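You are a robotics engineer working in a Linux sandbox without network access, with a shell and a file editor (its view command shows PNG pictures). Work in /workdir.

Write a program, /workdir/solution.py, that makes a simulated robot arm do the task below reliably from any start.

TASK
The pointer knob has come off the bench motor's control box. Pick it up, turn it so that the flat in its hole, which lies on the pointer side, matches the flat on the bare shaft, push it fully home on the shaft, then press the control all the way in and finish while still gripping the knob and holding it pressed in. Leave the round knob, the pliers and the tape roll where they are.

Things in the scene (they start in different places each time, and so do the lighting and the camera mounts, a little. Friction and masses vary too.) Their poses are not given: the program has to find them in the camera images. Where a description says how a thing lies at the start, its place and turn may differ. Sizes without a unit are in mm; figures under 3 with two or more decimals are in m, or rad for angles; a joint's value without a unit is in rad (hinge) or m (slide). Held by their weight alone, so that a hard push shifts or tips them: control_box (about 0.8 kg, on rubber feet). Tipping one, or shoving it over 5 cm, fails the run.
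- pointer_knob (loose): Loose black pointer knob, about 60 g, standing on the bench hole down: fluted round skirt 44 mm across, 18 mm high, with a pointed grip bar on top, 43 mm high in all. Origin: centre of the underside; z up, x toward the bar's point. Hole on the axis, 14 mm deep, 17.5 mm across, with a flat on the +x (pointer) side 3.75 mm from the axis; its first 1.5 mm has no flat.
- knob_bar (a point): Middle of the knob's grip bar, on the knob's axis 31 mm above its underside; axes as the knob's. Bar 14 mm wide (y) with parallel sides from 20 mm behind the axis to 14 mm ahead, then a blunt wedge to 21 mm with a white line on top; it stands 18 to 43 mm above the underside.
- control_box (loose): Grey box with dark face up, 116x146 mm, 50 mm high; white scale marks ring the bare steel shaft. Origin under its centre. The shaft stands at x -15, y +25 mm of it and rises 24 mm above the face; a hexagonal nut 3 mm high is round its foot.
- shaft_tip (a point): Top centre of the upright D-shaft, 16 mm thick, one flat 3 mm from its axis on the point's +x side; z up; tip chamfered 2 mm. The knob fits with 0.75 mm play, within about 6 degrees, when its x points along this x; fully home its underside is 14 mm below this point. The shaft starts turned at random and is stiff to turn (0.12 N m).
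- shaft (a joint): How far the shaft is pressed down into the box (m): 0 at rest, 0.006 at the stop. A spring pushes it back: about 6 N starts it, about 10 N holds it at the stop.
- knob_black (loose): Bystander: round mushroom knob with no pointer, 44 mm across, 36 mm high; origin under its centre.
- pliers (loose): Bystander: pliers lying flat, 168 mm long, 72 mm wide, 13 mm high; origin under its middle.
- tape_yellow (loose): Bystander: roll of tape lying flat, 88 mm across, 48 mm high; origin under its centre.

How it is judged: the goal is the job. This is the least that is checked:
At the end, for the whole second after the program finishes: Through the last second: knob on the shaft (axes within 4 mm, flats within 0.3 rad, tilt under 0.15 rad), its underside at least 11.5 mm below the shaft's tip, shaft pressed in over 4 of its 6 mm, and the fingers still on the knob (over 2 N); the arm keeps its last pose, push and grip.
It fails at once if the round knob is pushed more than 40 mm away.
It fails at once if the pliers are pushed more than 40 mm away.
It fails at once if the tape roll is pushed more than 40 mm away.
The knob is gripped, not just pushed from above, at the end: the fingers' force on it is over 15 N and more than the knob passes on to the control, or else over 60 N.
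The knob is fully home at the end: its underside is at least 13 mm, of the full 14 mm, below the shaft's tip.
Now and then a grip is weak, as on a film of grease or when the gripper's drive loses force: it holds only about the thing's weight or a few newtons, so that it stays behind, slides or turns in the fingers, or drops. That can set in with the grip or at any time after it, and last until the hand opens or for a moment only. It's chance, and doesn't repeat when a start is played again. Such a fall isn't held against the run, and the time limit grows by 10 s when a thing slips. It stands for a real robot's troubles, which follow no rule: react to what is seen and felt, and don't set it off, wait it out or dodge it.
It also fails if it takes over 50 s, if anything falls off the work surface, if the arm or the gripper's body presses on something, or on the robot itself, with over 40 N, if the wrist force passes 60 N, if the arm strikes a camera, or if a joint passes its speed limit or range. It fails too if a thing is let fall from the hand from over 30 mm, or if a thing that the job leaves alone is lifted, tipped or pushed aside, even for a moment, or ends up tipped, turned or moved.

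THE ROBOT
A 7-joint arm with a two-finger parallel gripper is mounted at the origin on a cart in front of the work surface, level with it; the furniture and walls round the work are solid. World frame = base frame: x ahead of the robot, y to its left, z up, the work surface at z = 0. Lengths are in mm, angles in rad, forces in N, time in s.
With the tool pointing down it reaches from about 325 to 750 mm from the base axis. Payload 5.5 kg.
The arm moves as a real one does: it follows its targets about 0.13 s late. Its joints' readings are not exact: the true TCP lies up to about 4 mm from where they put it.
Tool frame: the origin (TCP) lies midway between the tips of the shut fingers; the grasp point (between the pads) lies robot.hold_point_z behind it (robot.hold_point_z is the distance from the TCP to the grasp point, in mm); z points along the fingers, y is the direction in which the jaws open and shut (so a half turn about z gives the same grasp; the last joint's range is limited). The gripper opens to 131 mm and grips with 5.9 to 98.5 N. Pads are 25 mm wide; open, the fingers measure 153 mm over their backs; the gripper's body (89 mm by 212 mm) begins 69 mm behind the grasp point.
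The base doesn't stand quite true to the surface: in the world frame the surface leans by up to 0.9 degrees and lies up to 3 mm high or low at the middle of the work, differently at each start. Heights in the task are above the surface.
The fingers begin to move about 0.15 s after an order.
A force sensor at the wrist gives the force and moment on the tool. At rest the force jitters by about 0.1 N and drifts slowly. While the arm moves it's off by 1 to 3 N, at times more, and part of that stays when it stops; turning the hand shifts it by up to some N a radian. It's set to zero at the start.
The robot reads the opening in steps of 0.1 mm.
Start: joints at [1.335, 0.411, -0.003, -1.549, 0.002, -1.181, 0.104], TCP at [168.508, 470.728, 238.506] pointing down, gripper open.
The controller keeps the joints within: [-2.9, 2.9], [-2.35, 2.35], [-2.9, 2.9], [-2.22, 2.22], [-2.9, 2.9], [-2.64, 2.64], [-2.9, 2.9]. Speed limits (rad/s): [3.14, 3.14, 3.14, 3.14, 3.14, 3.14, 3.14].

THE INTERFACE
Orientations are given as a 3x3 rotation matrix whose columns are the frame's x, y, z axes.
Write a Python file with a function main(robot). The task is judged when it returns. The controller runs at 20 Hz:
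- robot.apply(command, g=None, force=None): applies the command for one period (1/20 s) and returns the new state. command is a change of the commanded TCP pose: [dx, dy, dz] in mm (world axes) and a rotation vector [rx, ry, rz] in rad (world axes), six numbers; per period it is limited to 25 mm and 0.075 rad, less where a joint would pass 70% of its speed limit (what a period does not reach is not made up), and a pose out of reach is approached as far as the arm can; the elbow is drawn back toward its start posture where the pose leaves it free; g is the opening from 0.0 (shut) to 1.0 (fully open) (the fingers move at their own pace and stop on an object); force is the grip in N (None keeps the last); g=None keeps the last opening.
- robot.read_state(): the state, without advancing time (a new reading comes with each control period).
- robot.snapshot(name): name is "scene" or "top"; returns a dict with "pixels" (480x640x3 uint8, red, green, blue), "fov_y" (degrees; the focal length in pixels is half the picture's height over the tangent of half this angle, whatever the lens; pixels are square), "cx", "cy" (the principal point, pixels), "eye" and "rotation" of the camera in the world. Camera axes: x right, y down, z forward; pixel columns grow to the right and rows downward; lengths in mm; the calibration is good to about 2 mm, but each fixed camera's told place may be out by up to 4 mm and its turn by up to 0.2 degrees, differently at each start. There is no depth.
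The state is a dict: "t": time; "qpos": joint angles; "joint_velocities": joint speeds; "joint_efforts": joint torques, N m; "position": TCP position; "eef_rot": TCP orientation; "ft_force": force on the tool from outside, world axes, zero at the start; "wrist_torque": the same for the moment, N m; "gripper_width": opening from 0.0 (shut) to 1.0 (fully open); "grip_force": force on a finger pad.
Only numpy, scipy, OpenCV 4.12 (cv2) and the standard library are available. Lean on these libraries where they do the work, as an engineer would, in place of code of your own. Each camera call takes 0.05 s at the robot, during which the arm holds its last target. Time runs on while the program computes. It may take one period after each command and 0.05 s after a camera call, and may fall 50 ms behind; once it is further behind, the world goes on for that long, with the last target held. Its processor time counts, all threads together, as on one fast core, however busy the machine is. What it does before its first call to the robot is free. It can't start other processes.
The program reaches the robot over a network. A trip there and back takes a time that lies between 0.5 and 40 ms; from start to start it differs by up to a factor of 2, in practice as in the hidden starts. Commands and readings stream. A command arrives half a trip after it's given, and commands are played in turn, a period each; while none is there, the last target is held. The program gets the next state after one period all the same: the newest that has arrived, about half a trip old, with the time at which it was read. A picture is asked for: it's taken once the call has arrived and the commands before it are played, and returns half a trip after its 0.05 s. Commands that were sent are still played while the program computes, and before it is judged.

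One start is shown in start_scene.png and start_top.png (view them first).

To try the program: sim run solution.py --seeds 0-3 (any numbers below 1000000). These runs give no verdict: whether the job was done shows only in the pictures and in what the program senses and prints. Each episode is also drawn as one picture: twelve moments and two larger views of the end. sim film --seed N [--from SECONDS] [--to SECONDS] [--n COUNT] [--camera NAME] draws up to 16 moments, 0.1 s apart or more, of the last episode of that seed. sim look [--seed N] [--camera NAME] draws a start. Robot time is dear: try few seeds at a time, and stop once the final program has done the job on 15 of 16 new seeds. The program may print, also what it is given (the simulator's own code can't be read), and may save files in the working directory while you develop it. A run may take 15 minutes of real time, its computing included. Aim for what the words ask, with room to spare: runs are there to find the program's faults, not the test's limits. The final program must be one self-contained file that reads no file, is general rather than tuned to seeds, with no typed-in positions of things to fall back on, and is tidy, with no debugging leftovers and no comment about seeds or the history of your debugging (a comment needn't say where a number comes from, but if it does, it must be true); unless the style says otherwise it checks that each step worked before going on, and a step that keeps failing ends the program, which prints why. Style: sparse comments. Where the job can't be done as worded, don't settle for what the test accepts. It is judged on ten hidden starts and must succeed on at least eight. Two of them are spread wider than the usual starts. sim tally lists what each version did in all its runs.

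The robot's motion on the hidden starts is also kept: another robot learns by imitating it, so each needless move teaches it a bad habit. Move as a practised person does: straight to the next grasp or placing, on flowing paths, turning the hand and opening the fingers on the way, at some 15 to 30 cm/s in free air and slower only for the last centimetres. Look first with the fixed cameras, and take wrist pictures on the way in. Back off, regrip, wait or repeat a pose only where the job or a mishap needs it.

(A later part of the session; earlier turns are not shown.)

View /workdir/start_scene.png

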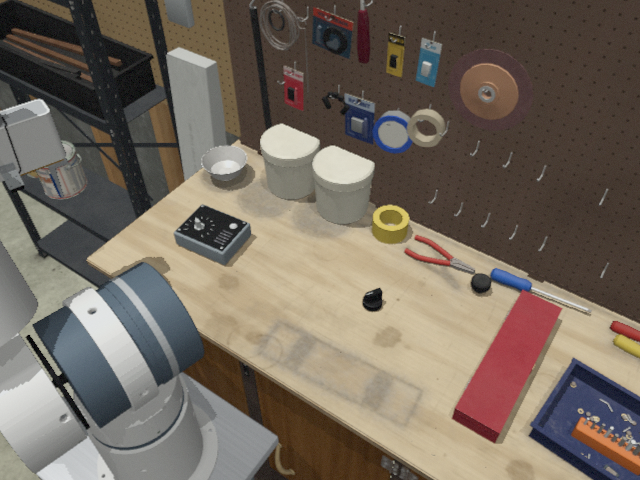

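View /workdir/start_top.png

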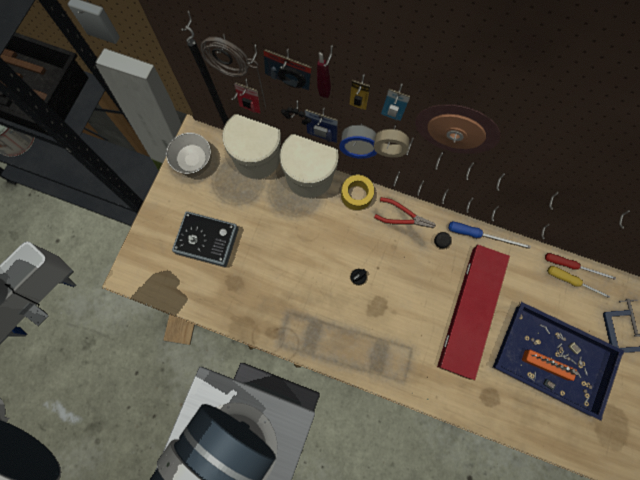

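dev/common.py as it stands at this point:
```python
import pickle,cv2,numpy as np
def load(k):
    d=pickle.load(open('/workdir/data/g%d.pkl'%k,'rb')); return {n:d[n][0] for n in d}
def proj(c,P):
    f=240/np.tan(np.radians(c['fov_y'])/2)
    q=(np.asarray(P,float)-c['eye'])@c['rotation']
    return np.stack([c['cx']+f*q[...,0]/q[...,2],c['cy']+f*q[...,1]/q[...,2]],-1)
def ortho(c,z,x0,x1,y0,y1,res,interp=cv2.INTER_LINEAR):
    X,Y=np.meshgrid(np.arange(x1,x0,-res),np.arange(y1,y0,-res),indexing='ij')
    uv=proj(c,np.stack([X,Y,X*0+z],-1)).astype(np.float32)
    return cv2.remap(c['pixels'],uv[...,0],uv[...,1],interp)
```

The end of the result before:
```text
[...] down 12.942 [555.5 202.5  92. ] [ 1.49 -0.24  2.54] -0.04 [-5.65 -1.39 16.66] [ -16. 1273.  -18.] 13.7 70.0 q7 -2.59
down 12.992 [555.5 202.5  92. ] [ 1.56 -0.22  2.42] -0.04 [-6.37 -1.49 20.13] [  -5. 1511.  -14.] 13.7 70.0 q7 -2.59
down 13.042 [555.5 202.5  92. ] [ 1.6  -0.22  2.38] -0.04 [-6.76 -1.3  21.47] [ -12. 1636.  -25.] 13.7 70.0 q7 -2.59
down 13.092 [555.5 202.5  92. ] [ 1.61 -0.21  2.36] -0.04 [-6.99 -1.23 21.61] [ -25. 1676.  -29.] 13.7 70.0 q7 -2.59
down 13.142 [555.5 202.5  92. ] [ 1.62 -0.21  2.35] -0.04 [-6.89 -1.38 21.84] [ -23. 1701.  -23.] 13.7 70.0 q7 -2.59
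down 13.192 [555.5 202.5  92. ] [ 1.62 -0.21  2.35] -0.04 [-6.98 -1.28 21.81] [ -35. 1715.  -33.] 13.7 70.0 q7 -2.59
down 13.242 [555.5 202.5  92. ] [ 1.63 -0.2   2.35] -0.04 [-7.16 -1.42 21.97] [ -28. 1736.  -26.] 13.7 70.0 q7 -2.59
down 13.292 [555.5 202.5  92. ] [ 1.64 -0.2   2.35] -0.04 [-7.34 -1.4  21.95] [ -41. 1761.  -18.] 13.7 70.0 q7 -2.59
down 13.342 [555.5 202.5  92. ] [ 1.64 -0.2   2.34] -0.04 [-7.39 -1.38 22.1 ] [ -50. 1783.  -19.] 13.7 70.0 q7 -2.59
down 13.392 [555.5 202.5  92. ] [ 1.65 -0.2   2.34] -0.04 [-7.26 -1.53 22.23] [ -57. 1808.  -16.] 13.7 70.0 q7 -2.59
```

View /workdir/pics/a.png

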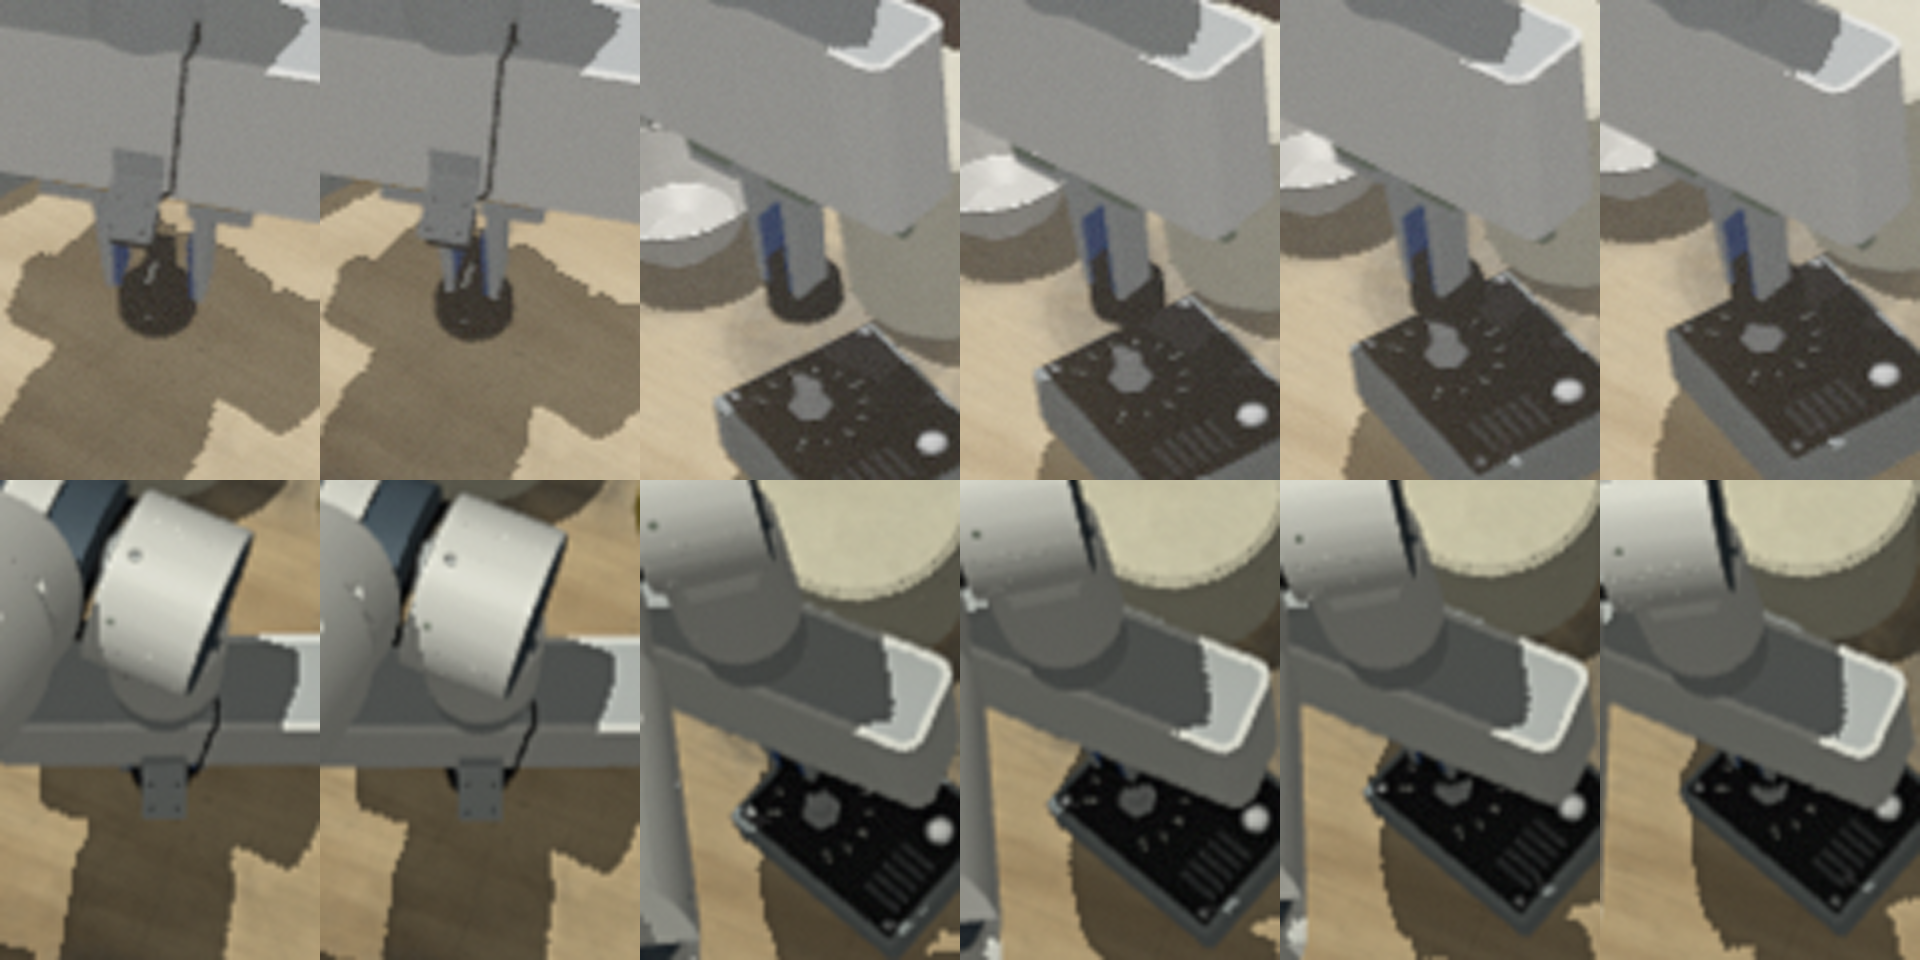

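```bash
cd /workdir; cat > dev/t7.py <<'E'
import sys; sys.path.insert(0,'dev')
from common import *
import itertools
def ray(c,uv):
    f=240/np.tan(np.radians(c['fov_y'])/2); d=c['rotation']@[(uv[0]-c['cx'])/f,(uv[1]-c['cy'])/f,1]; return d/np.linalg.norm(d)
def tri(d,a,b):
    A=0;B=0
    for n,uv in (('scene',a),('top',b)):
        r=ray(d[n],uv);M=np.eye(3)-np.outer(r,r);A=A+M;B=B+M@d[n]['eye']
    return np.linalg.solve(A,B)
log,pics=pickle.load(open('data/e1.pkl','rb'))
tag,d,s=pics[1]
o={n:np.round(proj(d[n],s['position']))-[40,70] for n in d}
for a,b in (((110,238),(143,340)),((158,246),(187,340))):
    P=tri(d,o['scene']+np.array(a)/4-.5,o['top']+np.array(b)/4-.5); print((P-s['position'])@s['eef_rot'])
def box(im,c,s,lo,hi,o,col):
    C=np.array(list(itertools.product(*zip(lo,hi))),float); uv=((proj(c,C@s['eef_rot'].T+s['position'])-o+.5)*5).astype(int)
    for i in range(8):
        for b in (1,2,4):
            if not i&b: cv2.line(im,tuple(uv[i].tolist()),tuple(uv[i|b].tolist()),col,1)
t=[]
for tag,d,s in (pics[1],pics[3]):
    c=d['scene']; o=np.round(proj(c,s['position'])).astype(int)-[95,130]
    im=cv2.resize(c['pixels'][o[1]:o[1]+170,o[0]:o[0]+190],None,fx=5,fy=5,interpolation=cv2.INTER_CUBIC); w=s['gripper_width']*131/2
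    box(im,c,s,(-44.5,-106,-170),(44.5,106,-80.5),o,(255,0,0))
    for g in(1,-1): box(im,c,s,(-12.5,g*w,-80),(12.5,g*(w+11),0),o,(0,255,0))
    t.append(im)
cv2.imwrite('pics/a.png',np.hstack(t)[...,::-1])
# tub height: align lids between cameras, over all starts
zs=np.arange(135,175,2.); sc=np.zeros(len(zs))
for k in range(16):
    d=load(k); r=[]
    for z in zs:
        m=[]
        for n in d:
            g=ortho(d[n],z,640,800,-20,330,1.).astype(float)[...,2]; m.append(g>.85*np.median(g[50:90,70:120]))
        r.append((m[0]&m[1]).sum()/(m[0]|m[1]).sum())
    print(zs[np.argmax(r)],end=' ')
E
python3 dev/t7.py
```

View /workdir/pics/a.png

```text
[-55.52565656 -12.71138565 -94.72374482]
[-56.25138975  13.68972296 -95.57805973]
147.0 147.0 143.0 149.0 151.0 151.0 153.0 145.0 151.0 141.0 153.0 145.0 143.0 145.0 149.0 147.0
```

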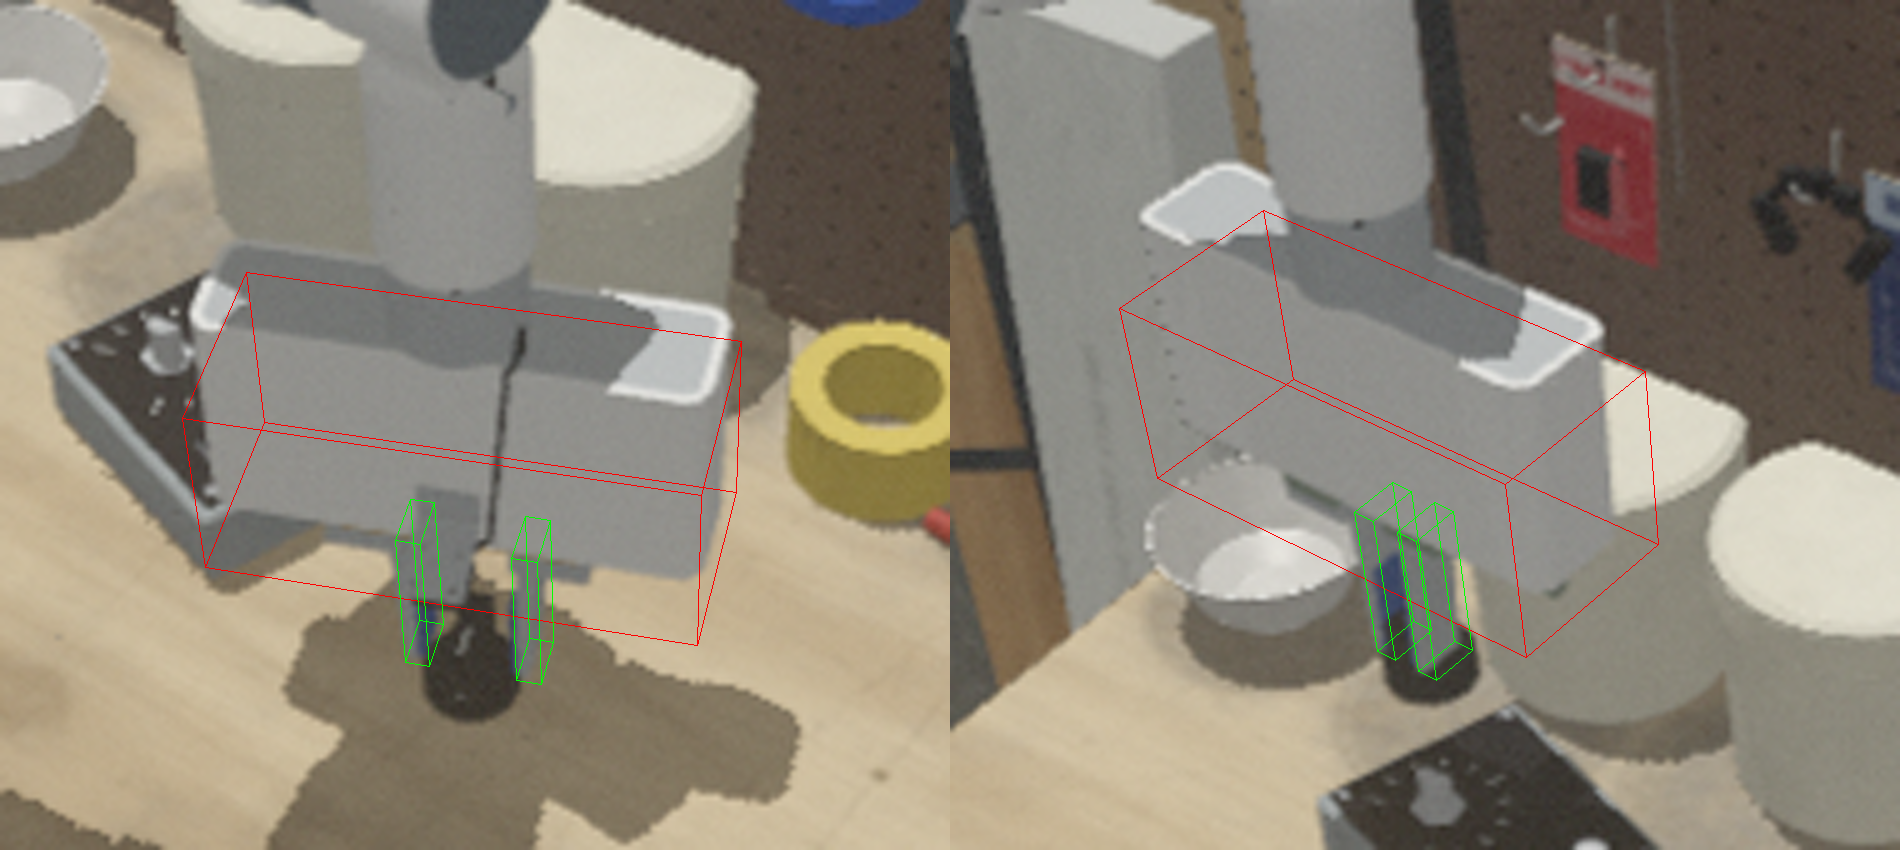

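```bash
cd /workdir; cat > solution.py <<'E'
"""Fit the pointer knob on the control box's D-shaft and hold the control pressed in.

Lengths are in mm, angles in rad, forces in N, times in s.
"""
from dataclasses import dataclass

import cv2
import numpy as np
from scipy.interpolate import BSpline
from scipy.ndimage import map_coordinates, uniform_filter1d
from scipy.optimize import least_squares
from scipy.spatial.transform import Rotation

cv2.setNumThreads(1)

DT = 0.05
UP = np.array([0.0, 0.0, 1.0])
CAMERAS = ("scene", "top")
AREA = np.array([[280.0, -440.0], [770.0, 440.0]])

FACE_Z, TIP_Z = 50.0, 74.0
SHAFT_ON_BOX = np.array([-15.0, 25.0])
HOLE_DEPTH, TRAVEL = 14.0, 6.0
SKIRT_R = 21.6
TUB_Z = 148.0

FULL_OPEN, GRIP_FORCE = 131.0, 70.0
BODY_ABOVE_TCP = 80.0
ARM_STIFFNESS = 11.0
SPEED, ACCEL, TURN_SPEED = 280.0, 700.0, 1.35


class Failure(Exception):
    """The job cannot go on."""


class Mishap(Exception):
    """The knob has to be picked up anew."""


# ---------------------------------------------------------------- geometry

def rot2(a):
    return np.array([[np.cos(a), -np.sin(a)], [np.sin(a), np.cos(a)]])


def heading(a):
    return np.array([np.cos(a), np.sin(a), 0.0])


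def azimuth(p):
    return np.arctan2(p[1], p[0])


def wrap(a):
    return (a + np.pi) % (2 * np.pi) - np.pi


def tool_rotation(yaw):
    return np.c_[heading(yaw), heading(yaw - np.pi / 2), -UP]


def circle(r, n=20, phase=0.0):
    a = phase + np.arange(n) * 2 * np.pi / n
    return r * np.c_[np.cos(a), np.sin(a)]


def rect(x0, x1, y0, y1):
    return np.array([[x0, y0], [x1, y0], [x1, y1], [x0, y1]], float)


def d_shape(r, flat):
    a = np.linspace(np.arccos(flat / r), 2 * np.pi - np.arccos(flat / r), 14)
    return r * np.c_[np.cos(a), np.sin(a)]


def bar_shape(tail, half, tip):
    return np.array([[tail, -half], [14, -half], [tip, -1.5], [tip, 1.5], [14, half], [tail, half]])


def placed(outline, z, origin, yaw):
    out = np.empty((len(outline), 3))
    out[:, :2] = outline @ rot2(yaw).T
    out[:, 2] = z
    return out + origin


def disc(r):
    return cv2.getStructuringElement(cv2.MORPH_ELLIPSE, (2 * r + 1, 2 * r + 1))


# ---------------------------------------------------------------- cameras

class View:
    def __init__(self, shot):
        self.rgb = shot["pixels"]
        self.gray = cv2.cvtColor(self.rgb, cv2.COLOR_RGB2GRAY).astype(np.float32)
        self.eye, self.R = np.array(shot["eye"], float), np.array(shot["rotation"], float)
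        self.f = self.rgb.shape[0] / 2 / np.tan(np.radians(shot["fov_y"]) / 2)
        self.c = np.array([shot["cx"], shot["cy"]], float)

    def project(self, p, shift=0.0, turn=None):
        q = (p - self.eye - shift) @ self.R
        if turn is not None:
            q = q + np.cross(turn, q)
        return self.c + self.f * q[..., :2] / q[..., 2:]

    def along_ray(self, p, z):
        return self.eye + (p - self.eye) * (z - self.eye[2]) / (p[2] - self.eye[2])

    def plan(self, image, corner, size, step, yaw=0.0):
        """Resample onto a level plane: columns along the yawed x, rows along y."""
        K = np.array([[self.f, 0, self.c[0]], [0, self.f, self.c[1]], [0, 0, 1]])
        A = np.c_[step * heading(yaw), step * heading(yaw + np.pi / 2), corner - self.eye]
        return cv2.warpPerspective(image, K @ self.R.T @ A, size,
                                   flags=cv2.INTER_LINEAR | cv2.WARP_INVERSE_MAP)

    def area_plan(self, image, z, step):
        size = tuple(((AREA[1] - AREA[0]) / step).astype(int).tolist())
        return self.plan(image, np.r_[AREA[0], z], size, step)


class Patch:
    """A small window of a picture, and a supersampled canvas to draw a model of it on."""
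    FINE, FACETS = 8, 24
    NORMALS = circle(1.0, FACETS)

    def __init__(self, view, centre, half):
        self.view, self.n = view, 2 * half + 1
        self.corner = np.round(view.project(centre)).astype(int) - half
        middle = tuple((self.corner + half).astype(float))
        self.gray = cv2.getRectSubPix(view.gray, (self.n, self.n), middle).ravel()
        i = np.arange(self.n * self.FINE) // self.FINE
        self.cell = (i[:, None] * self.n + i).ravel()
        self.canvas = np.zeros((len(i), len(i)), np.uint8)

    def fixed_point(self, p):
        return np.round(((self.view.project(p) - self.corner + 0.5) * self.FINE - 0.5) * 16).astype(np.int32)

    def fill(self, outline, label):
        cv2.fillConvexPoly(self.canvas, self.fixed_point(outline), label, shift=4)

    def wall(self, low, high, label):
        """Draw the facets that face the camera, labelled by their direction."""
        nxt = (np.arange(len(low)) + 1) % len(low)
        normal = np.cross(low[nxt] - low, high - low)
        facet = np.round(np.arctan2(normal[:, 1], normal[:, 0]) / (2 * np.pi) * self.FACETS) % self.FACETS
        a, b = self.fixed_point(low), self.fixed_point(high)
        quads = np.stack([a, a[nxt], b[nxt], b], 1)
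        for i in np.flatnonzero(((self.view.eye - low) * normal).sum(1) > 0):
            cv2.fillConvexPoly(self.canvas, quads[i], label + int(facet[i]), shift=4)

    def develop(self, shades):
        """Each pixel's share of each shading term; clears the canvas."""
        count = np.bincount(self.cell * len(shades) + self.canvas.ravel(), minlength=self.n ** 2 * len(shades))
        self.canvas[:] = 0
        share = count.reshape(self.n, self.n, -1) @ shades / self.FINE ** 2
        return cv2.GaussianBlur(share, (5, 5), 0.6).reshape(self.n ** 2, -1)

    def near(self, p, pixels):
        v, u = np.divmod(np.arange(self.n ** 2), self.n)
        at = self.view.project(p) - self.corner
        return np.hypot(u - at[0], v - at[1]) < pixels


def shade(terms, gray, ridge):
    return np.linalg.solve(terms.T @ terms + np.diag(ridge), terms.T @ gray)


def refine(residual, x, steps):
    def jacobian(x):
        return np.stack([(residual(x + d) - residual(x - d)) / (2 * d.sum()) for d in np.diag(steps)], 1)
    return least_squares(residual, x, jacobian, x_scale=steps, max_nfev=6, ftol=1e-2).x


def best_angle(residual, count):
    return min(np.arange(count) * 2 * np.pi / count, key=lambda a: np.square(residual(a)).sum())


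# ---------------------------------------------------------------- the control box

MARKS = [rect(28, 35 if i % 5 else 38, -1, 1) @ rot2(np.radians(27 * i)).T for i in range(-5, 6)]
NUT = circle(13.0, 6, np.pi / 2)
SHAFT, SHAFT_TOP = d_shape(8.0, 2.7), d_shape(6.7, 1.1)


def face_picture():
    """The middle 98 x 128 mm of the box's face, a pixel to the mm."""
    shapes = [(m + SHAFT_ON_BOX, 0.8) for m in MARKS + [NUT]] + [(circle(10) + [25, -45], 1.0)]
    shapes += [(circle(3.5) + at, 0.9) for at in rect(-46, 46, -61, 61)]
    shapes += [(rect(x - 1.2, x + 1.2, -59, -31), 0.35) for x in range(-34, 3, 9)]
    fine = np.zeros((128 * 8, 98 * 8), np.float32)
    for outline, value in shapes:
        cv2.fillConvexPoly(fine, np.round(((outline + [49, 64]) * 8 - 0.5) * 16).astype(np.int32), value, shift=4)
    return cv2.GaussianBlur(cv2.resize(fine, (98, 128), interpolation=cv2.INTER_AREA), (0, 0), 1.5)


FACE = face_picture()
FACE_COARSE = cv2.resize(FACE, (49, 64), interpolation=cv2.INTER_AREA)

# Terms: face, marks, nut's top, shaft's top, steel sides and their shading along x and y.
STEEL_SIDES = np.c_[np.zeros((Patch.FACETS, 4)), np.ones(Patch.FACETS), Patch.NORMALS]
SHAFT_SHADES = np.r_[np.eye(4, 7), STEEL_SIDES, 0.55 * STEEL_SIDES + 0.45 * np.eye(7)[3]]


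def peaks(score, count, spacing):
    score = score.copy()
    for _ in range(count):
        _, value, _, at = cv2.minMaxLoc(score)
        yield value, np.array(at, float)
        cv2.circle(score, at, spacing, float(score.min()), -1)


def match_face(view, centre, yaw):
    corner = placed(np.array([[-78.5, -93.5]]), 0, centre, yaw)[0]
    plan = view.plan(view.gray, corner, (79, 94), 2.0, yaw)
    _, score, _, at = cv2.minMaxLoc(cv2.matchTemplate(plan, FACE_COARSE, cv2.TM_CCOEFF_NORMED))
    return score, placed(2.0 * np.array([at]) - 30.5, 0, centre, yaw)[0], yaw


def align_face(view, centre, yaw):
    corner = placed(np.array([[-58.5, -73.5]]), 0, centre, yaw)[0]
    plan = view.plan(view.gray, corner, (118, 148), 1.0, yaw)
    foot = placed(SHAFT_ON_BOX[None], 0, centre, yaw)[0]
    tip = view.along_ray(foot + (TIP_Z - FACE_Z) * UP, FACE_Z)
    ends = [tuple(np.round((p - corner)[:2] @ rot2(yaw)).astype(int).tolist()) for p in (foot, tip)]
    mask = cv2.line(np.ones(plan.shape, np.uint8), *ends, 0, 22)
    try:
        score, M = cv2.findTransformECC(FACE, plan, np.float32([[1, 0, 10], [0, 1, 10]]),
                                        cv2.MOTION_EUCLIDEAN, (3, 30, 1e-4), mask, 1)
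    except cv2.error:
        return 0.0, centre, yaw
    return score, placed((M @ [48.5, 63.5, 1])[None], 0, corner, yaw)[0], yaw + np.arctan2(M[1, 0], M[0, 0])


def shaft_residual(patch, weight, foot, box_yaw, flat):
    for mark in MARKS:
        patch.fill(placed(mark, 0, foot, box_yaw), 1)
    nut = placed(NUT, 2, foot, box_yaw)
    patch.wall(nut - 2 * UP, nut, 4)
    patch.fill(nut, 2)
    shoulder, top = placed(SHAFT, 21.5, foot, flat), placed(SHAFT_TOP, 23.5, foot, flat)
    patch.wall(placed(SHAFT, 2, foot, flat), shoulder, 4)
    patch.wall(shoulder, top, 4 + Patch.FACETS)
    patch.fill(top, 3)
    terms, gray = patch.develop(SHAFT_SHADES) * weight[:, None], patch.gray * weight
    levels = shade(terms, gray, [1e-3] * 5 + [0.05] * 2)
    return (terms @ levels - gray) / np.ptp(patch.gray[weight > 0])


def find_flat(views, feet, box_yaw):
    fits = []
    for view, foot, trust in zip(views, feet, (1.0, 0.6)):
        patch = Patch(view, foot + 10 * UP, 10)
        fits.append((patch, 1.0 * (patch.near(foot, 7) | patch.near(foot + 22 * UP, 5)), foot, trust))

    def residual(x):
        parts = [trust * shaft_residual(patch, weight, foot + np.r_[shift, 0], box_yaw, x[0])
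                 for (patch, weight, foot, trust), shift in zip(fits, x[1:].reshape(2, 2))]
        return np.concatenate(parts + [0.15 * x[1:]])

    start = best_angle(lambda a: residual(np.r_[a, np.zeros(4)]), 24)
    return refine(residual, np.r_[start, np.zeros(4)], [0.15, 0.4, 0.4, 0.4, 0.4])[0]


@dataclass
class Box:
    centre: np.ndarray
    yaw: float
    foot: np.ndarray
    pixels: list
    flat: float


def find_box(views):
    top = views[1]
    darkness = -cv2.blur(top.area_plan(top.rgb, FACE_Z, 4.0).max(2).astype(np.float32), (29, 29),
                         borderType=cv2.BORDER_REPLICATE)
    darkness[:, -15:] = darkness.min()
    for _, at in peaks(darkness, 5, 15):
        rough = np.r_[AREA[0] + 4.0 * at, FACE_Z]
        _, centre, yaw = max((match_face(top, rough, a) for a in np.radians(np.arange(-180, 180, 6))),
                             key=lambda m: m[0])
        fits = [align_face(v, *match_face(v, centre, yaw)[1:]) for v in views]
        if min(f[0] for f in fits) > 0.7:
            feet = [placed(SHAFT_ON_BOX[None], 0, c, a)[0] for _, c, a in fits]
            yaw = np.mean([f[2] for f in fits])
            return Box(fits[0][1], yaw, np.mean(feet, 0), [v.project(p) for v, p in zip(views, feet)],
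                       find_flat(views, feet, yaw))
    raise Failure("the control box is not to be seen")


# ---------------------------------------------------------------- the knob

SKIRT, SKIRT_TOP = circle(SKIRT_R), circle(20.4)
BAR, BAR_TOP, LINE = bar_shape(-18.9, 6.3, 19.6), bar_shape(-17.9, 5.5, 18.6), rect(2, 18.1, -1.35, 1.35)

# Terms: backdrop, black, white line, lit from above, bar's top, side shading along x and y.
KNOB_SHADES = np.r_[[[1, 0, 0, 0, 0, 0, 0], [0, 1, 0, 1, 0, 0, 0], [0, 1, 0, 1, 1, 0, 0], [0, 1, 1, 1, 1, 0, 0]],
                    np.c_[np.tile([0, 1, 0, 0, 0], (Patch.FACETS, 1)), Patch.NORMALS]]


def draw_knob(patch, base, yaw):
    for layers, label in ((((SKIRT, 0), (SKIRT, 14.4), (SKIRT_TOP, 18)), 1),
                          (((BAR, 18), (BAR, 41.5), (BAR_TOP, 42.4)), 2)):
        rings = [placed(outline, z, base, yaw) for outline, z in layers]
        patch.wall(rings[0], rings[1], 4)
        patch.wall(rings[1], rings[2], 4)
        patch.fill(rings[2], label)
    patch.fill(placed(LINE, 42.4, base, yaw), 3)
    return patch.develop(KNOB_SHADES)


def fit_knob(view, base, yaw=None):
    """Returns the base, the yaw, the white line's brightness and the misfit."""
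    patch = Patch(view, base + 20 * UP, 17)
    level = np.median(patch.gray)
    backdrop = np.full_like(patch.gray, level)

    def compare(x):
        terms = draw_knob(patch, np.r_[x[:2], base[2]], x[2])
        gray = patch.gray - terms[:, 0] * backdrop
        levels = shade(terms[:, 1:], gray, [1e-3, 1e-2, 0.5, 0.5, 0.5, 0.5])
        levels[1] = max(levels[1], 0)
        return (terms[:, 1:] @ levels - gray) / level, levels[1] / level, terms[:, 0]

    x = np.r_[base[:2], yaw if yaw is not None else best_angle(lambda a: compare(np.r_[base[:2], a])[0], 18)]
    x = refine(lambda x: compare(x)[0], x, [0.5, 0.5, 0.04])
    covered = cv2.dilate((compare(x)[2] < 0.995).astype(np.uint8).reshape(patch.n, -1), disc(1))
    backdrop = cv2.inpaint(patch.gray.astype(np.uint8).reshape(patch.n, -1), covered, 2, cv2.INPAINT_NS).ravel()
    if yaw is None:
        x[2] += best_angle(lambda a: compare(x + [0, 0, a])[0], 8)
    x = refine(lambda x: compare(x)[0], x, [0.5, 0.5, 0.04])
    residual, line, _ = compare(x)
    return np.r_[x[:2], base[2]], x[2], line, residual @ residual


def dark_spots(view, z):
    """How much darker than its surroundings a knob-sized disc is, all over the work area."""
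    plan = np.log(view.area_plan(view.gray, z, 2.0) + 20)
    spots = cv2.morphologyEx(plan, cv2.MORPH_BLACKHAT, np.ones((33, 33), np.uint8))
    return cv2.filter2D(spots, -1, disc(10) / disc(10).sum())


@dataclass
class Knob:
    base: np.ndarray
    yaw: float
    pixels: list


def find_knob(views, box):
    scene, top = views
    spots, scene_spots = dark_spots(top, 14.0), dark_spots(scene, 14.0)
    outline = placed(rect(-60, 60, -75, 75), 0, top.along_ray(box.centre, 14.0), box.yaw)
    cv2.fillConvexPoly(spots, ((outline[:, :2] - AREA[0]) / 2).astype(np.int32), 0)
    for _, at in peaks(np.minimum(spots, 1.5 * cv2.dilate(scene_spots, disc(4))), 5, 18):
        base, yaw, line, misfit = fit_knob(top, np.r_[AREA[0] + 2.0 * at, 0.0])
        if line < 0.35 or misfit > 8:
            continue
        side, side_yaw, side_line, side_misfit = fit_knob(scene, base, yaw)
        if side_line > 0.2 and side_misfit < 10 and abs(wrap(side_yaw - yaw)) < 0.3:
            return Knob((base + side) / 2, (yaw + side_yaw) / 2, [scene.project(side), top.project(base)])
    return None


def room_map(views):
    """Distance, over the work area in 4 mm cells, to the pale tubs and to the back wall."""
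    pale = []
    for view in views:
        bench = np.median(view.area_plan(view.rgb, 0.0, 8.0).reshape(-1, 3), 0)
        colour = view.area_plan(view.rgb, TUB_Z, 4.0) / bench
        pale.append((colour[..., 2] > 1.2 * colour[..., 0]) & (colour[..., 2] > 1.0))
    tall = cv2.morphologyEx(cv2.morphologyEx((pale[0] & pale[1]).astype(np.uint8), cv2.MORPH_OPEN, disc(7)),
                            cv2.MORPH_CLOSE, disc(2))
    tall[:, -5:] = 1
    return 4.0 * (cv2.distanceTransform(1 - tall, cv2.DIST_L2, 5) - 1)


# ---------------------------------------------------------------- the knob in the hand

@dataclass
class Grasp:
    width: float
    opening: float
    height: float
    pick_yaw: float
    place_yaw: float


def skirt_edge(view, base, yaw, grasp):
    """Pixels and outward normals along the part of the skirt's outline that the hand leaves in view."""
    toward = azimuth(view.eye - base)
    rim = [base + SKIRT_R * heading(toward + a) for a in np.radians(np.arange(-90, 91, 6))]
    rise = np.arange(3.0, 15.0, 2.5)[:, None] * UP
    back = [base + SKIRT_R * heading(toward + a) + 15 * UP for a in np.radians(np.arange(96, 140, 6))]
    front = [base + SKIRT_R * heading(toward - a) + 15 * UP for a in np.radians(np.arange(138, 95, -6))]
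    points = np.r_[front, rim[0] + rise[::-1], rim, rim[-1] + rise, back]
    pixels = view.project(points)
    normals = np.gradient(pixels, axis=0) @ [[0, 1], [-1, 0]]
    normals /= np.linalg.norm(normals, axis=1, keepdims=True)
    normals *= np.sign((normals * (pixels - pixels.mean(0))).sum())

    half = grasp.width / 2
    blocks = [(rect(-34, 34, -106, 106), 85, 190), (rect(-58, 0, -16, 16), 80, 100),
              (rect(-12.5, 12.5, half, half + 10), 0, 80), (rect(-12.5, 12.5, -half - 10, -half), 0, 80)]
    seen = np.ones(len(points), bool)
    for outline, low, high in blocks:
        corners = np.concatenate([placed(outline, grasp.height + z, base, yaw) for z in (low, high)])
        hull = cv2.convexHull(view.project(corners).astype(np.float32))
        seen &= [cv2.pointPolygonTest(hull, tuple(p), True) < -2.0 for p in pixels]
    return pixels[seen], normals[seen]


def edge_strength(normals):
    return np.linalg.eigvalsh(normals.T @ normals)[0]


def sight_skirt(view, base, yaw, grasp):
    """Where the held knob's base is in the picture, and the root of that place's information."""
    pixels, normals = skirt_edge(view, base, yaw, grasp)
    if edge_strength(normals) < 3:
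        return None

    def sample(at):
        return map_coordinates(view.gray, [at[..., 1], at[..., 0]], order=1, mode="nearest")

    shifts = np.mgrid[-7:7.1:0.5, -7:11.1:0.5].reshape(2, -1).T
    at = pixels + shifts[:, None]
    inside = np.maximum(sample(at - 1.2 * normals), sample(at - 2.5 * normals))
    contrast = np.clip(np.log((sample(at + 1.2 * normals) + 10) / (inside + 10)), 0, 0.6)
    shift = shifts[contrast.mean(1).argmax()]

    across = np.linspace(-2, 2, 17)
    for _ in range(2):
        profile = sample((pixels + shift)[:, None] + across[:, None] * normals[:, None])
        dark, light = profile[:, :2].mean(1), profile[:, -2:].mean(1)
        good = (light > 1.25 * dark + 6) & (dark < 1.3 * np.percentile(dark, 30) + 10)
        if good.mean() < 0.6 or edge_strength(normals[good]) < 2.5:
            return None
        lit = np.clip((profile[good] - dark[good, None]) / (light - dark)[good, None], 0, 1)
        offset = (0.5 - lit.mean(1)) * 4.25
        shift = shift + least_squares(lambda s: normals[good] @ s - offset, np.zeros(2),
                                      loss="soft_l1", f_scale=0.3).x
    covariance = 0.5 ** 2 * np.linalg.inv(normals[good].T @ normals[good]) + 0.12 ** 2 * np.eye(2)
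    return view.project(base) + shift, np.linalg.cholesky(np.linalg.inv(covariance)).T


class Survey:
    """Joint estimate of the bench, the knob, the shaft and the errors of cameras and arm."""
    SPREAD = dict(eye=[1.7] * 6, turn=[0.0013] * 6, lens=[0.25] * 4, bench=[1.8, 0.008, 0.008],
                  knob=[30] * 2, shaft=[30] * 2, arm=[1.5] * 3, arm_at_box=[0.8] * 3, shift=[0.5, 0.3, 0.3])

    def __init__(self, views, box, knob):
        self.views, self.box, self.knob = views, box, knob
        self.scale = np.concatenate(list(self.SPREAD.values()))
        self.cuts = np.cumsum([len(s) for s in self.SPREAD.values()])[:-1]
        self.x = np.zeros(len(self.scale))
        self.gripped_at, self.sightings = None, []
        self.solve()

    def unpack(self, x):
        return dict(zip(self.SPREAD, np.split(x * self.scale, self.cuts)))

    def on_bench(self, u, xy, height):
        z = u["bench"] @ np.r_[1, xy - AREA.mean(0)]
        return np.r_[xy, z] + height * np.r_[-u["bench"][1:], 1]

    def knob_base(self, u):
        return self.on_bench(u, self.knob.base[:2] + u["knob"], 0)

    def on_shaft(self, u, height):
        return self.on_bench(u, self.box.foot[:2] + u["shaft"], height)

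    def tcp_to_base(self, u, yaw, at_box):
        """From the TCP as read to the held knob's true base. The jaws centre the knob one way only."""
        tcp, grip_yaw = self.gripped_at
        lag = self.knob_base(u) - tcp - u["arm"]
        in_hand = np.array([lag @ heading(grip_yaw), 0, -lag[2]]) + u["shift"]
        return u["arm"] + at_box * u["arm_at_box"] + tool_rotation(yaw) @ in_hand

    def pixel(self, u, camera, p, at_box):
        own = slice(3 * camera, 3 * camera + 3)
        return (self.views[camera].project(p, u["eye"][own], u["turn"][own])
                + at_box * u["lens"][2 * camera:2 * camera + 2])

    def residual(self, x):
        u = self.unpack(x)
        parts = [x]
        for camera in (0, 1):
            parts.append((self.pixel(u, camera, self.knob_base(u), False) - self.knob.pixels[camera]) / 0.2)
            parts.append((self.pixel(u, camera, self.on_shaft(u, FACE_Z), True) - self.box.pixels[camera]) / 0.15)
        for tcp, yaw, at_box, pixel, weight in self.sightings:
            parts.append(weight @ (self.pixel(u, 0, tcp + self.tcp_to_base(u, yaw, at_box), at_box) - pixel))
        return np.concatenate(parts)

    def solve(self):
        fit = least_squares(self.residual, self.x, method="lm", ftol=1e-2, max_nfev=100)
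        self.x, self.misfit = fit.x, 2 * fit.cost
        self.u = self.unpack(self.x)

    def sight(self, view, tcp, yaw, grasp, at_box):
        expected = tcp + self.tcp_to_base(self.u, yaw, at_box)
        found = sight_skirt(view, expected, yaw, grasp)
        if found:
            self.sightings.append((tcp, yaw, at_box, *found))
        return bool(found)

    def tcp_at_tip(self, yaw):
        return self.on_shaft(self.u, TIP_Z) - self.tcp_to_base(self.u, yaw, True)


# ---------------------------------------------------------------- the arm

class Arm:
    def __init__(self, robot):
        self.robot = robot
        self.state = robot.read_state()
        self.goal, self.goal_rot = self.tcp.copy(), np.array(self.state["eef_rot"])
        self.goal_yaw = self.yaw
        self.held_width = None

    tcp = property(lambda self: np.array(self.state["position"]))
    yaw = property(lambda self: azimuth(self.state["eef_rot"][:, 0]))
    force = property(lambda self: np.array(self.state["ft_force"]))
    twist = property(lambda self: self.state["wrist_torque"][2])
    width = property(lambda self: self.state["gripper_width"] * FULL_OPEN)

    def view(self, name):
        view = View(self.robot.snapshot(name))
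        self.state = self.robot.read_state()
        return view

    def step(self, goal=None, yaw=None, opening=None):
        goal = self.goal if goal is None else np.array(goal)
        yaw = self.goal_yaw if yaw is None else yaw
        rotation = tool_rotation(yaw)
        turn = Rotation.from_matrix(rotation @ self.goal_rot.T).as_rotvec()
        self.state = self.robot.apply(np.r_[goal - self.goal, turn],
                                      None if opening is None else opening / FULL_OPEN, GRIP_FORCE)
        self.goal, self.goal_rot, self.goal_yaw = goal, rotation, yaw
        if self.held_width and self.width < self.held_width - 5:
            raise Mishap("the knob slipped out of the fingers")

    def settle(self, speed):
        for _ in range(12):
            before = self.tcp
            self.step()
            if np.linalg.norm(self.tcp - before) < speed * DT:
                break

    def path(self, points, yaw, end_speed=0.0):
        """Poses, a period apart, along a spline guided by the points. The hand turns only up high."""
        points = np.array([self.goal, *points])
        k = min(2, len(points) - 1)
        knots = np.r_[np.zeros(k), np.linspace(0, 1, len(points) - k + 1), np.ones(k)]
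        p = BSpline(knots, points, k)(np.linspace(0, 1, 200))
        ds = np.linalg.norm(np.diff(p, axis=0), axis=1) + 1e-6
        s = np.r_[0, np.cumsum(ds)]
        free = ds * (np.clip((p[1:, 2] + BODY_ABOVE_TCP - TUB_Z) / 30, 0, 1) + 1e-4)
        yaws = self.goal_yaw + (yaw - self.goal_yaw) * np.r_[0, np.cumsum(free)] / free.sum()
        wrist = np.abs(np.diff(np.unwrap(azimuth(p.T)) - yaws))
        middle = s[1:] - ds / 2
        speed = np.minimum(np.sqrt(2 * ACCEL * middle), np.sqrt(ACCEL * (s[-1] - middle) + end_speed ** 2))
        dt = np.max([ds / np.minimum(speed, SPEED), np.abs(np.diff(yaws)) / TURN_SPEED, wrist / 1.9], 0)
        t = np.r_[0, np.cumsum(dt)]
        ticks = np.arange(-1, np.ceil(t[-1] / DT) + (1 if end_speed else 3)) * DT
        poses = np.column_stack([np.interp(ticks, t, c) for c in np.c_[p, yaws].T])
        return uniform_filter1d(poses, 5, axis=0, mode="nearest")

    def move(self, points, yaw, opening=None):
        for pose in self.path(points, yaw):
            self.step(pose[:3], pose[3], opening)

    def close(self):
        for _ in range(24):
            before = self.width
            self.step(opening=0.0)
            if abs(self.width - before) < 0.15 and (self.state["grip_force"] > 1 or self.width < 1):
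                break

    def open(self, opening):
        self.held_width = None
        for _ in range(20):
            self.step(opening=opening)
            if self.width > opening - 3:
                break


# ---------------------------------------------------------------- planning

HAND = np.concatenate([np.mgrid[-34:34.1:17, -106:106.1:10.6].reshape(2, -1).T, rect(-58, -45, -25, 25)])


def clearance(room, tcp, yaw):
    if tcp[2] + BODY_ABOVE_TCP > TUB_Z + 8:
        return np.inf
    cells = (placed(HAND, 0, tcp, yaw)[:, :2] - AREA[0]) / 4.0
    return map_coordinates(room, cells.T[::-1], order=1, mode="nearest").min()


def choose_grasp(arm, room, box, knob):
    """By the bar if the wrist's range and the room beside the hand allow, else by the skirt."""
    options = [(0.0, 14.0, 42.0, 25.0, a) for a in (0, np.pi)]
    options += [(10.0, 44.0, 66.0, 3.0, a) for a in np.radians(np.arange(0, 360, 10))]
    rated = []
    for cost, width, opening, height, angle in options:
        pick = azimuth(knob.base) + wrap(knob.yaw + angle - azimuth(knob.base))
        place = azimuth(box.foot) + wrap(box.flat + angle - azimuth(box.foot))
        pick_wrist, place_wrist = pick - azimuth(knob.base), place - azimuth(box.foot)
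        if width < 20:
            # Closing on the bar squares the knob with the jaws.
            pick -= pick_wrist - np.clip(pick_wrist, -2.8, 2.8)
        elif abs(pick_wrist) > 2.8:
            continue
        if abs(place_wrist) > 2.45:
            continue
        pressed = np.r_[box.foot[:2], TIP_Z - HOLE_DEPTH - TRAVEL + height]
        gap = min(clearance(room, knob.base + height * UP, pick), clearance(room, pressed, place))
        cost += 0.5 * abs(pick - arm.goal_yaw) + abs(place - pick) + 3 * max(0, 12 - gap) + 0.05 * max(0, 30 - gap)
        if gap > 0:
            rated.append((cost, Grasp(width, opening, height, pick, place)))
    if not rated:
        raise Failure("there is no room for the hand round the knob")
    return min(rated, key=lambda r: r[0])[1]


def choose_lookout(scene, box, knob, grasp):
    """The knob's pose on the way in, near the shaft, where its skirt shows against something light."""
    bench = np.median(scene.area_plan(scene.gray, 0.0, 8.0))
    murky = (scene.gray < 0.36 * bench).astype(np.uint8)
    corners = np.concatenate([placed(rect(-58, 58, -73, 73), z, box.centre, box.yaw) for z in (0, -FACE_Z)])
    cv2.fillConvexPoly(murky, cv2.convexHull(scene.project(corners).astype(np.int32)), 1)
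    murky = cv2.dilate(murky, disc(5))
    back = heading(azimuth(knob.base - box.foot))
    unturned = grasp.pick_yaw - grasp.place_yaw
    options = [(short + rise + 80 * abs(turn) * (1 if 0 <= turn / (unturned + 1e-9) <= 1 else 3), short, rise, turn)
               for short in (0, 20, 40, 60, 90) for rise in (30, 45, 60, 80) for turn in (0, -0.3, 0.3, -0.6, 0.6)]
    for _, short, rise, turn in sorted(options):
        base = np.r_[box.foot[:2], TIP_Z + rise] + short * back
        u, v = scene.project(placed(SKIRT, 0, base, 0)).astype(int).T
        if not murky[v, u].any() and edge_strength(skirt_edge(scene, base, grasp.place_yaw + turn, grasp)[1]) > 9:
            return base, grasp.place_yaw + turn
    return np.r_[box.foot[:2], TIP_Z + 45], grasp.place_yaw


# ---------------------------------------------------------------- the job

def pick(arm, survey, grasp):
    base = survey.knob_base(survey.u)
    by_skirt = grasp.width > 20
    target = base + (12.0 if by_skirt else grasp.height) * UP
    over = np.r_[base[:2], 150.0]
    middle = (arm.goal + 2 * over) / 3
    middle[:2] *= max(1.0, 400 / np.linalg.norm(middle[:2]))
    arm.move([middle, over, target], grasp.pick_yaw, grasp.opening)
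    if by_skirt:
        arm.settle(20)
        rest = arm.force[2]
        while arm.force[2] - rest < 4 and arm.goal[2] > base[2] - 10:
            arm.step(arm.goal - 10 * DT * UP)
        arm.step(np.r_[arm.goal[:2], arm.tcp[2] + grasp.height])
    arm.close()
    if abs(arm.width - grasp.width) > 3:
        raise Mishap(f"the fingers closed to {arm.width:.1f} mm")
    arm.held_width = arm.width
    view = arm.view("scene")
    survey.gripped_at = arm.tcp, arm.yaw
    return view


def carry(arm, survey, grasp, lookout, grip_view):
    base, yaw = lookout
    target = base + grasp.height * UP
    over = np.r_[arm.goal[:2], max(target[2], TIP_Z + 35 + grasp.height)]
    arm.move([over, over + 0.45 * (target - over) + 10 * UP, target], yaw)
    survey.sight(grip_view, *survey.gripped_at, grasp, False)
    arm.settle(15)
    view = arm.view("scene")
    survey.sight(view, arm.tcp, arm.yaw, grasp, True)
    survey.solve()


def main(robot):
    pass
E
cat > dev/p1.py <<'E'
import sys,time; sys.path[:0]=['dev','.']
from common import load; from solution import *; import solution as S
class A: goal_yaw=1.228
ims=[]
of=S.fit_knob
def fk(*a):
    r=of(*a); print('     ',r[0].round(1),round(np.degrees(r[1])),round(r[2],2),round(r[3],1)); return r
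S.fit_knob=fk
for k in range(16):
    d=load(k); t=[time.process_time()]; views=[View(d[n]) for n in CAMERAS]
    box=find_box(views); t.append(time.process_time()); knob=find_knob(views,box); t.append(time.process_time())
    room=room_map(views); sv=Survey(views,box,knob); t.append(time.process_time()); g=choose_grasp(A,room,box,knob); lo=choose_lookout(views[0],box,knob,g); t.append(time.process_time())
    np.set_printoptions(precision=2,suppress=True,linewidth=200)
    print(k,box.foot,'flat %.1f'%np.degrees(wrap(box.flat)),sv.knob_base(sv.u),'mis %.1f'%sv.misfit,g.width,np.degrees([g.pick_yaw,g.place_yaw,lo[1]]).round(),lo[0]-box.foot,np.diff(t))
    im=views[1].area_plan(views[1].rgb,TUB_Z,4.).copy(); im[room<=0,0]=255; im[room<=0,2]=0; ims.append(cv2.resize(im.transpose(1,0,2)[::-1,::-1],None,fx=2,fy=2))
cv2.imwrite('pics/a.png',np.vstack([np.hstack(ims[i*4:i*4+4]) for i in range(4)])[...,::-1])
E
export OMP_NUM_THREADS=1 OPENBLAS_NUM_THREADS=1; python3 dev/p1.py
```

View /workdir/pics/a.png

```text
      [500.6  -9.9   0. ] 201 0.95 1.6
      [497.7  -8.    0. ] 201 0.86 2.1
0 [554.62 204.05  50.  ] flat 1.4 [499.03  -9.05  -0.1 ] mis 2.4 14.0 [-159.    1.    1.] [  0.   0. 104.] [0.13 0.11 0.02 0.  ]
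      [498.2 210.    0. ] -7 0.71 2.0
      [503.4 207.    0. ] -5 0.99 2.4
1 [ 464.44 -155.3    50.  ] flat -11.5 [500.63 208.33  -0.  ] mis 3.0 14.0 [ -6. -12. -12.] [ 8.95 89.55 54.  ] [0.13 0.13 0.02 0.  ]
      [378.7 252.2   0. ] 22 0.71 3.9
      [374.3 256.4   0. ] 26 0.99 3.9
2 [ 546.68 -103.92   50.  ] flat 21.7 [376.43 254.09   0.83] mis 3.9 14.0 [24. 22. 22.] [-25.75  54.2   84.  ] [0.12 0.13 0.02 0.  ]
      [ 677.7 -348.     0. ] 295 0.16 5.3
      [459.2 195.5   0. ] 176 1.0 1.5
      [458.1 196.5   0. ] 177 1.02 2.3
3 [ 499.83 -184.97   50.  ] flat -21.5 [458.97 196.34  -0.39] mis 0.7 14.0 [176. -22. -22.] [-6.44 59.65 84.  ] [0.14 0.17 0.02 0.  ]
      [599.1 -86.7   0. ] 152 0.88 0.7
      [602.9 -84.1   0. ] 152 0.83 0.8
4 [569.36 131.26  50.  ] flat -11.5 [600.25 -85.87   0.62] mis 2.0 14.0 [152. -12. -12.] [ 0.  0. 69.] [0.15 0.11 0.02 0.  ]
      [ 630.6 -316.6    0. ] 85 0.84 1.7
      [ 632.1 -317.2    0. ] 84 0.85 3.0
5 [463.44 326.72  50.  ] flat 16.6 [ 631.5 -317.4   -1.4] mis 2.3 44.0 [ 25. -43. -43.] [ 0.  0. 69.] [0.12 0.09 0.02 0.  ]
      [ 621.8 -132.6    0. ] 138 0.53 1.0
      [ 625.4 -128.6    0. ] 137 0.82 1.4
6 [441.01 168.45  50.  ] flat -28.6 [ 623.04 -130.93   -0.09] mis 3.1 14.0 [138. -29. -29.] [ 46.9  -76.82 104.  ] [0.15 0.1  0.02 0.  ]
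      [503.7 302.    0. ] 439 0.8 0.9
      [502.6 302.6   0. ] 436 0.75 0.6
7 [ 477.13 -106.19   50.  ] flat -13.5 [502.62 301.64   1.64] mis 2.3 14.0 [ 77. -14. -14.] [ 2.55 39.92 69.  ] [0.11 0.11 0.02 0.  ]
      [ 452.4 -207.2    0. ] 308 0.77 1.1
      [ 459.2 -205.5    0. ] 308 0.83 1.3
8 [497.62 219.34  50.  ] flat 5.6 [ 454.89 -206.75    1.47] mis 3.0 14.0 [-52.   6.   6.] [ 0.  0. 69.] [0.13 0.13 0.02 0.  ]
      [606.3 256.2   0. ] -3 1.07 3.1
      [601.2 260.4   0. ] -1 1.71 4.4
9 [491.03 -65.25  50.  ] flat -2.2 [603.83 258.37  -0.02] mis 3.1 14.0 [-2. -2. -2.] [19.73 56.66 69.  ] [0.12 0.12 0.02 0.  ]
      [ 674.  -359.4    0. ] 95 0.0 6.6
      [620.1 218.    0. ] 105 1.2 0.6
      [625.1 222.7   0. ] 107 0.93 0.8
10 [ 544.51 -136.27   50.  ] flat 22.6 [621.24 219.08   1.22] mis 2.0 44.0 [ -4. -87. -87.] [ 0.  0. 69.] [0.14 0.16 0.02 0.03]
      [ 561.8 -195.9    0. ] 163 1.3 2.0
      [ 561.3 -196.     0. ] 162 1.23 3.1
11 [447.58 231.78  50.  ] flat -15.1 [ 561.35 -195.89    0.74] mis 0.6 14.0 [-18. 165. 165.] [  0.   0. 104.] [0.1  0.1  0.02 0.  ]
      [ 647.  -330.8    0. ] 423 0.0 6.1
      [570.2 184.8   0. ] 227 1.08 1.1
      [570.1 180.8   0. ] 227 0.84 0.9
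12 [ 551.05 -129.81   50.  ] flat 9.4 [571.13 183.62  -1.55] mis 3.4 44.0 [-23. 119. 119.] [ 0.  0. 69.] [0.11 0.17 0.02 0.03]
      [556. 121.   0.] 61 0.82 0.8
      [554.3 122.    0. ] 59 1.05 1.7
13 [ 440.2  -106.96   50.  ] flat 17.9 [555.39 121.72  -0.29] mis 0.5 14.0 [60. 18. 18.] [26.97 53.6  54.  ] [0.1  0.09 0.02 0.  ]
      [ 541. -248.    0.] 297 1.05 2.5
      [ 544.2 -247.9    0. ] 301 0.82 1.1
14 [410.57 170.43  50.  ] flat 35.9 [ 542.19 -248.04    0.52] mis 0.6 14.0 [-61.  36.  36.] [ 0.  0. 69.] [0.13 0.11 0.02 0.  ]
      [ 663.7 -320.     0. ] 265 0.0 4.6
      [ 470.5 -181.2    0. ] 261 0.51 1.3
      [ 469.6 -187.2    0. ] 259 0.93 3.5
15 [407.35 159.23  50.  ] flat 11.0 [ 471.02 -184.03   -2.33] mis 5.7 14.0 [-100.   11.   11.] [  0.   0. 104.] [0.12 0.16 0.02 0.  ]
```

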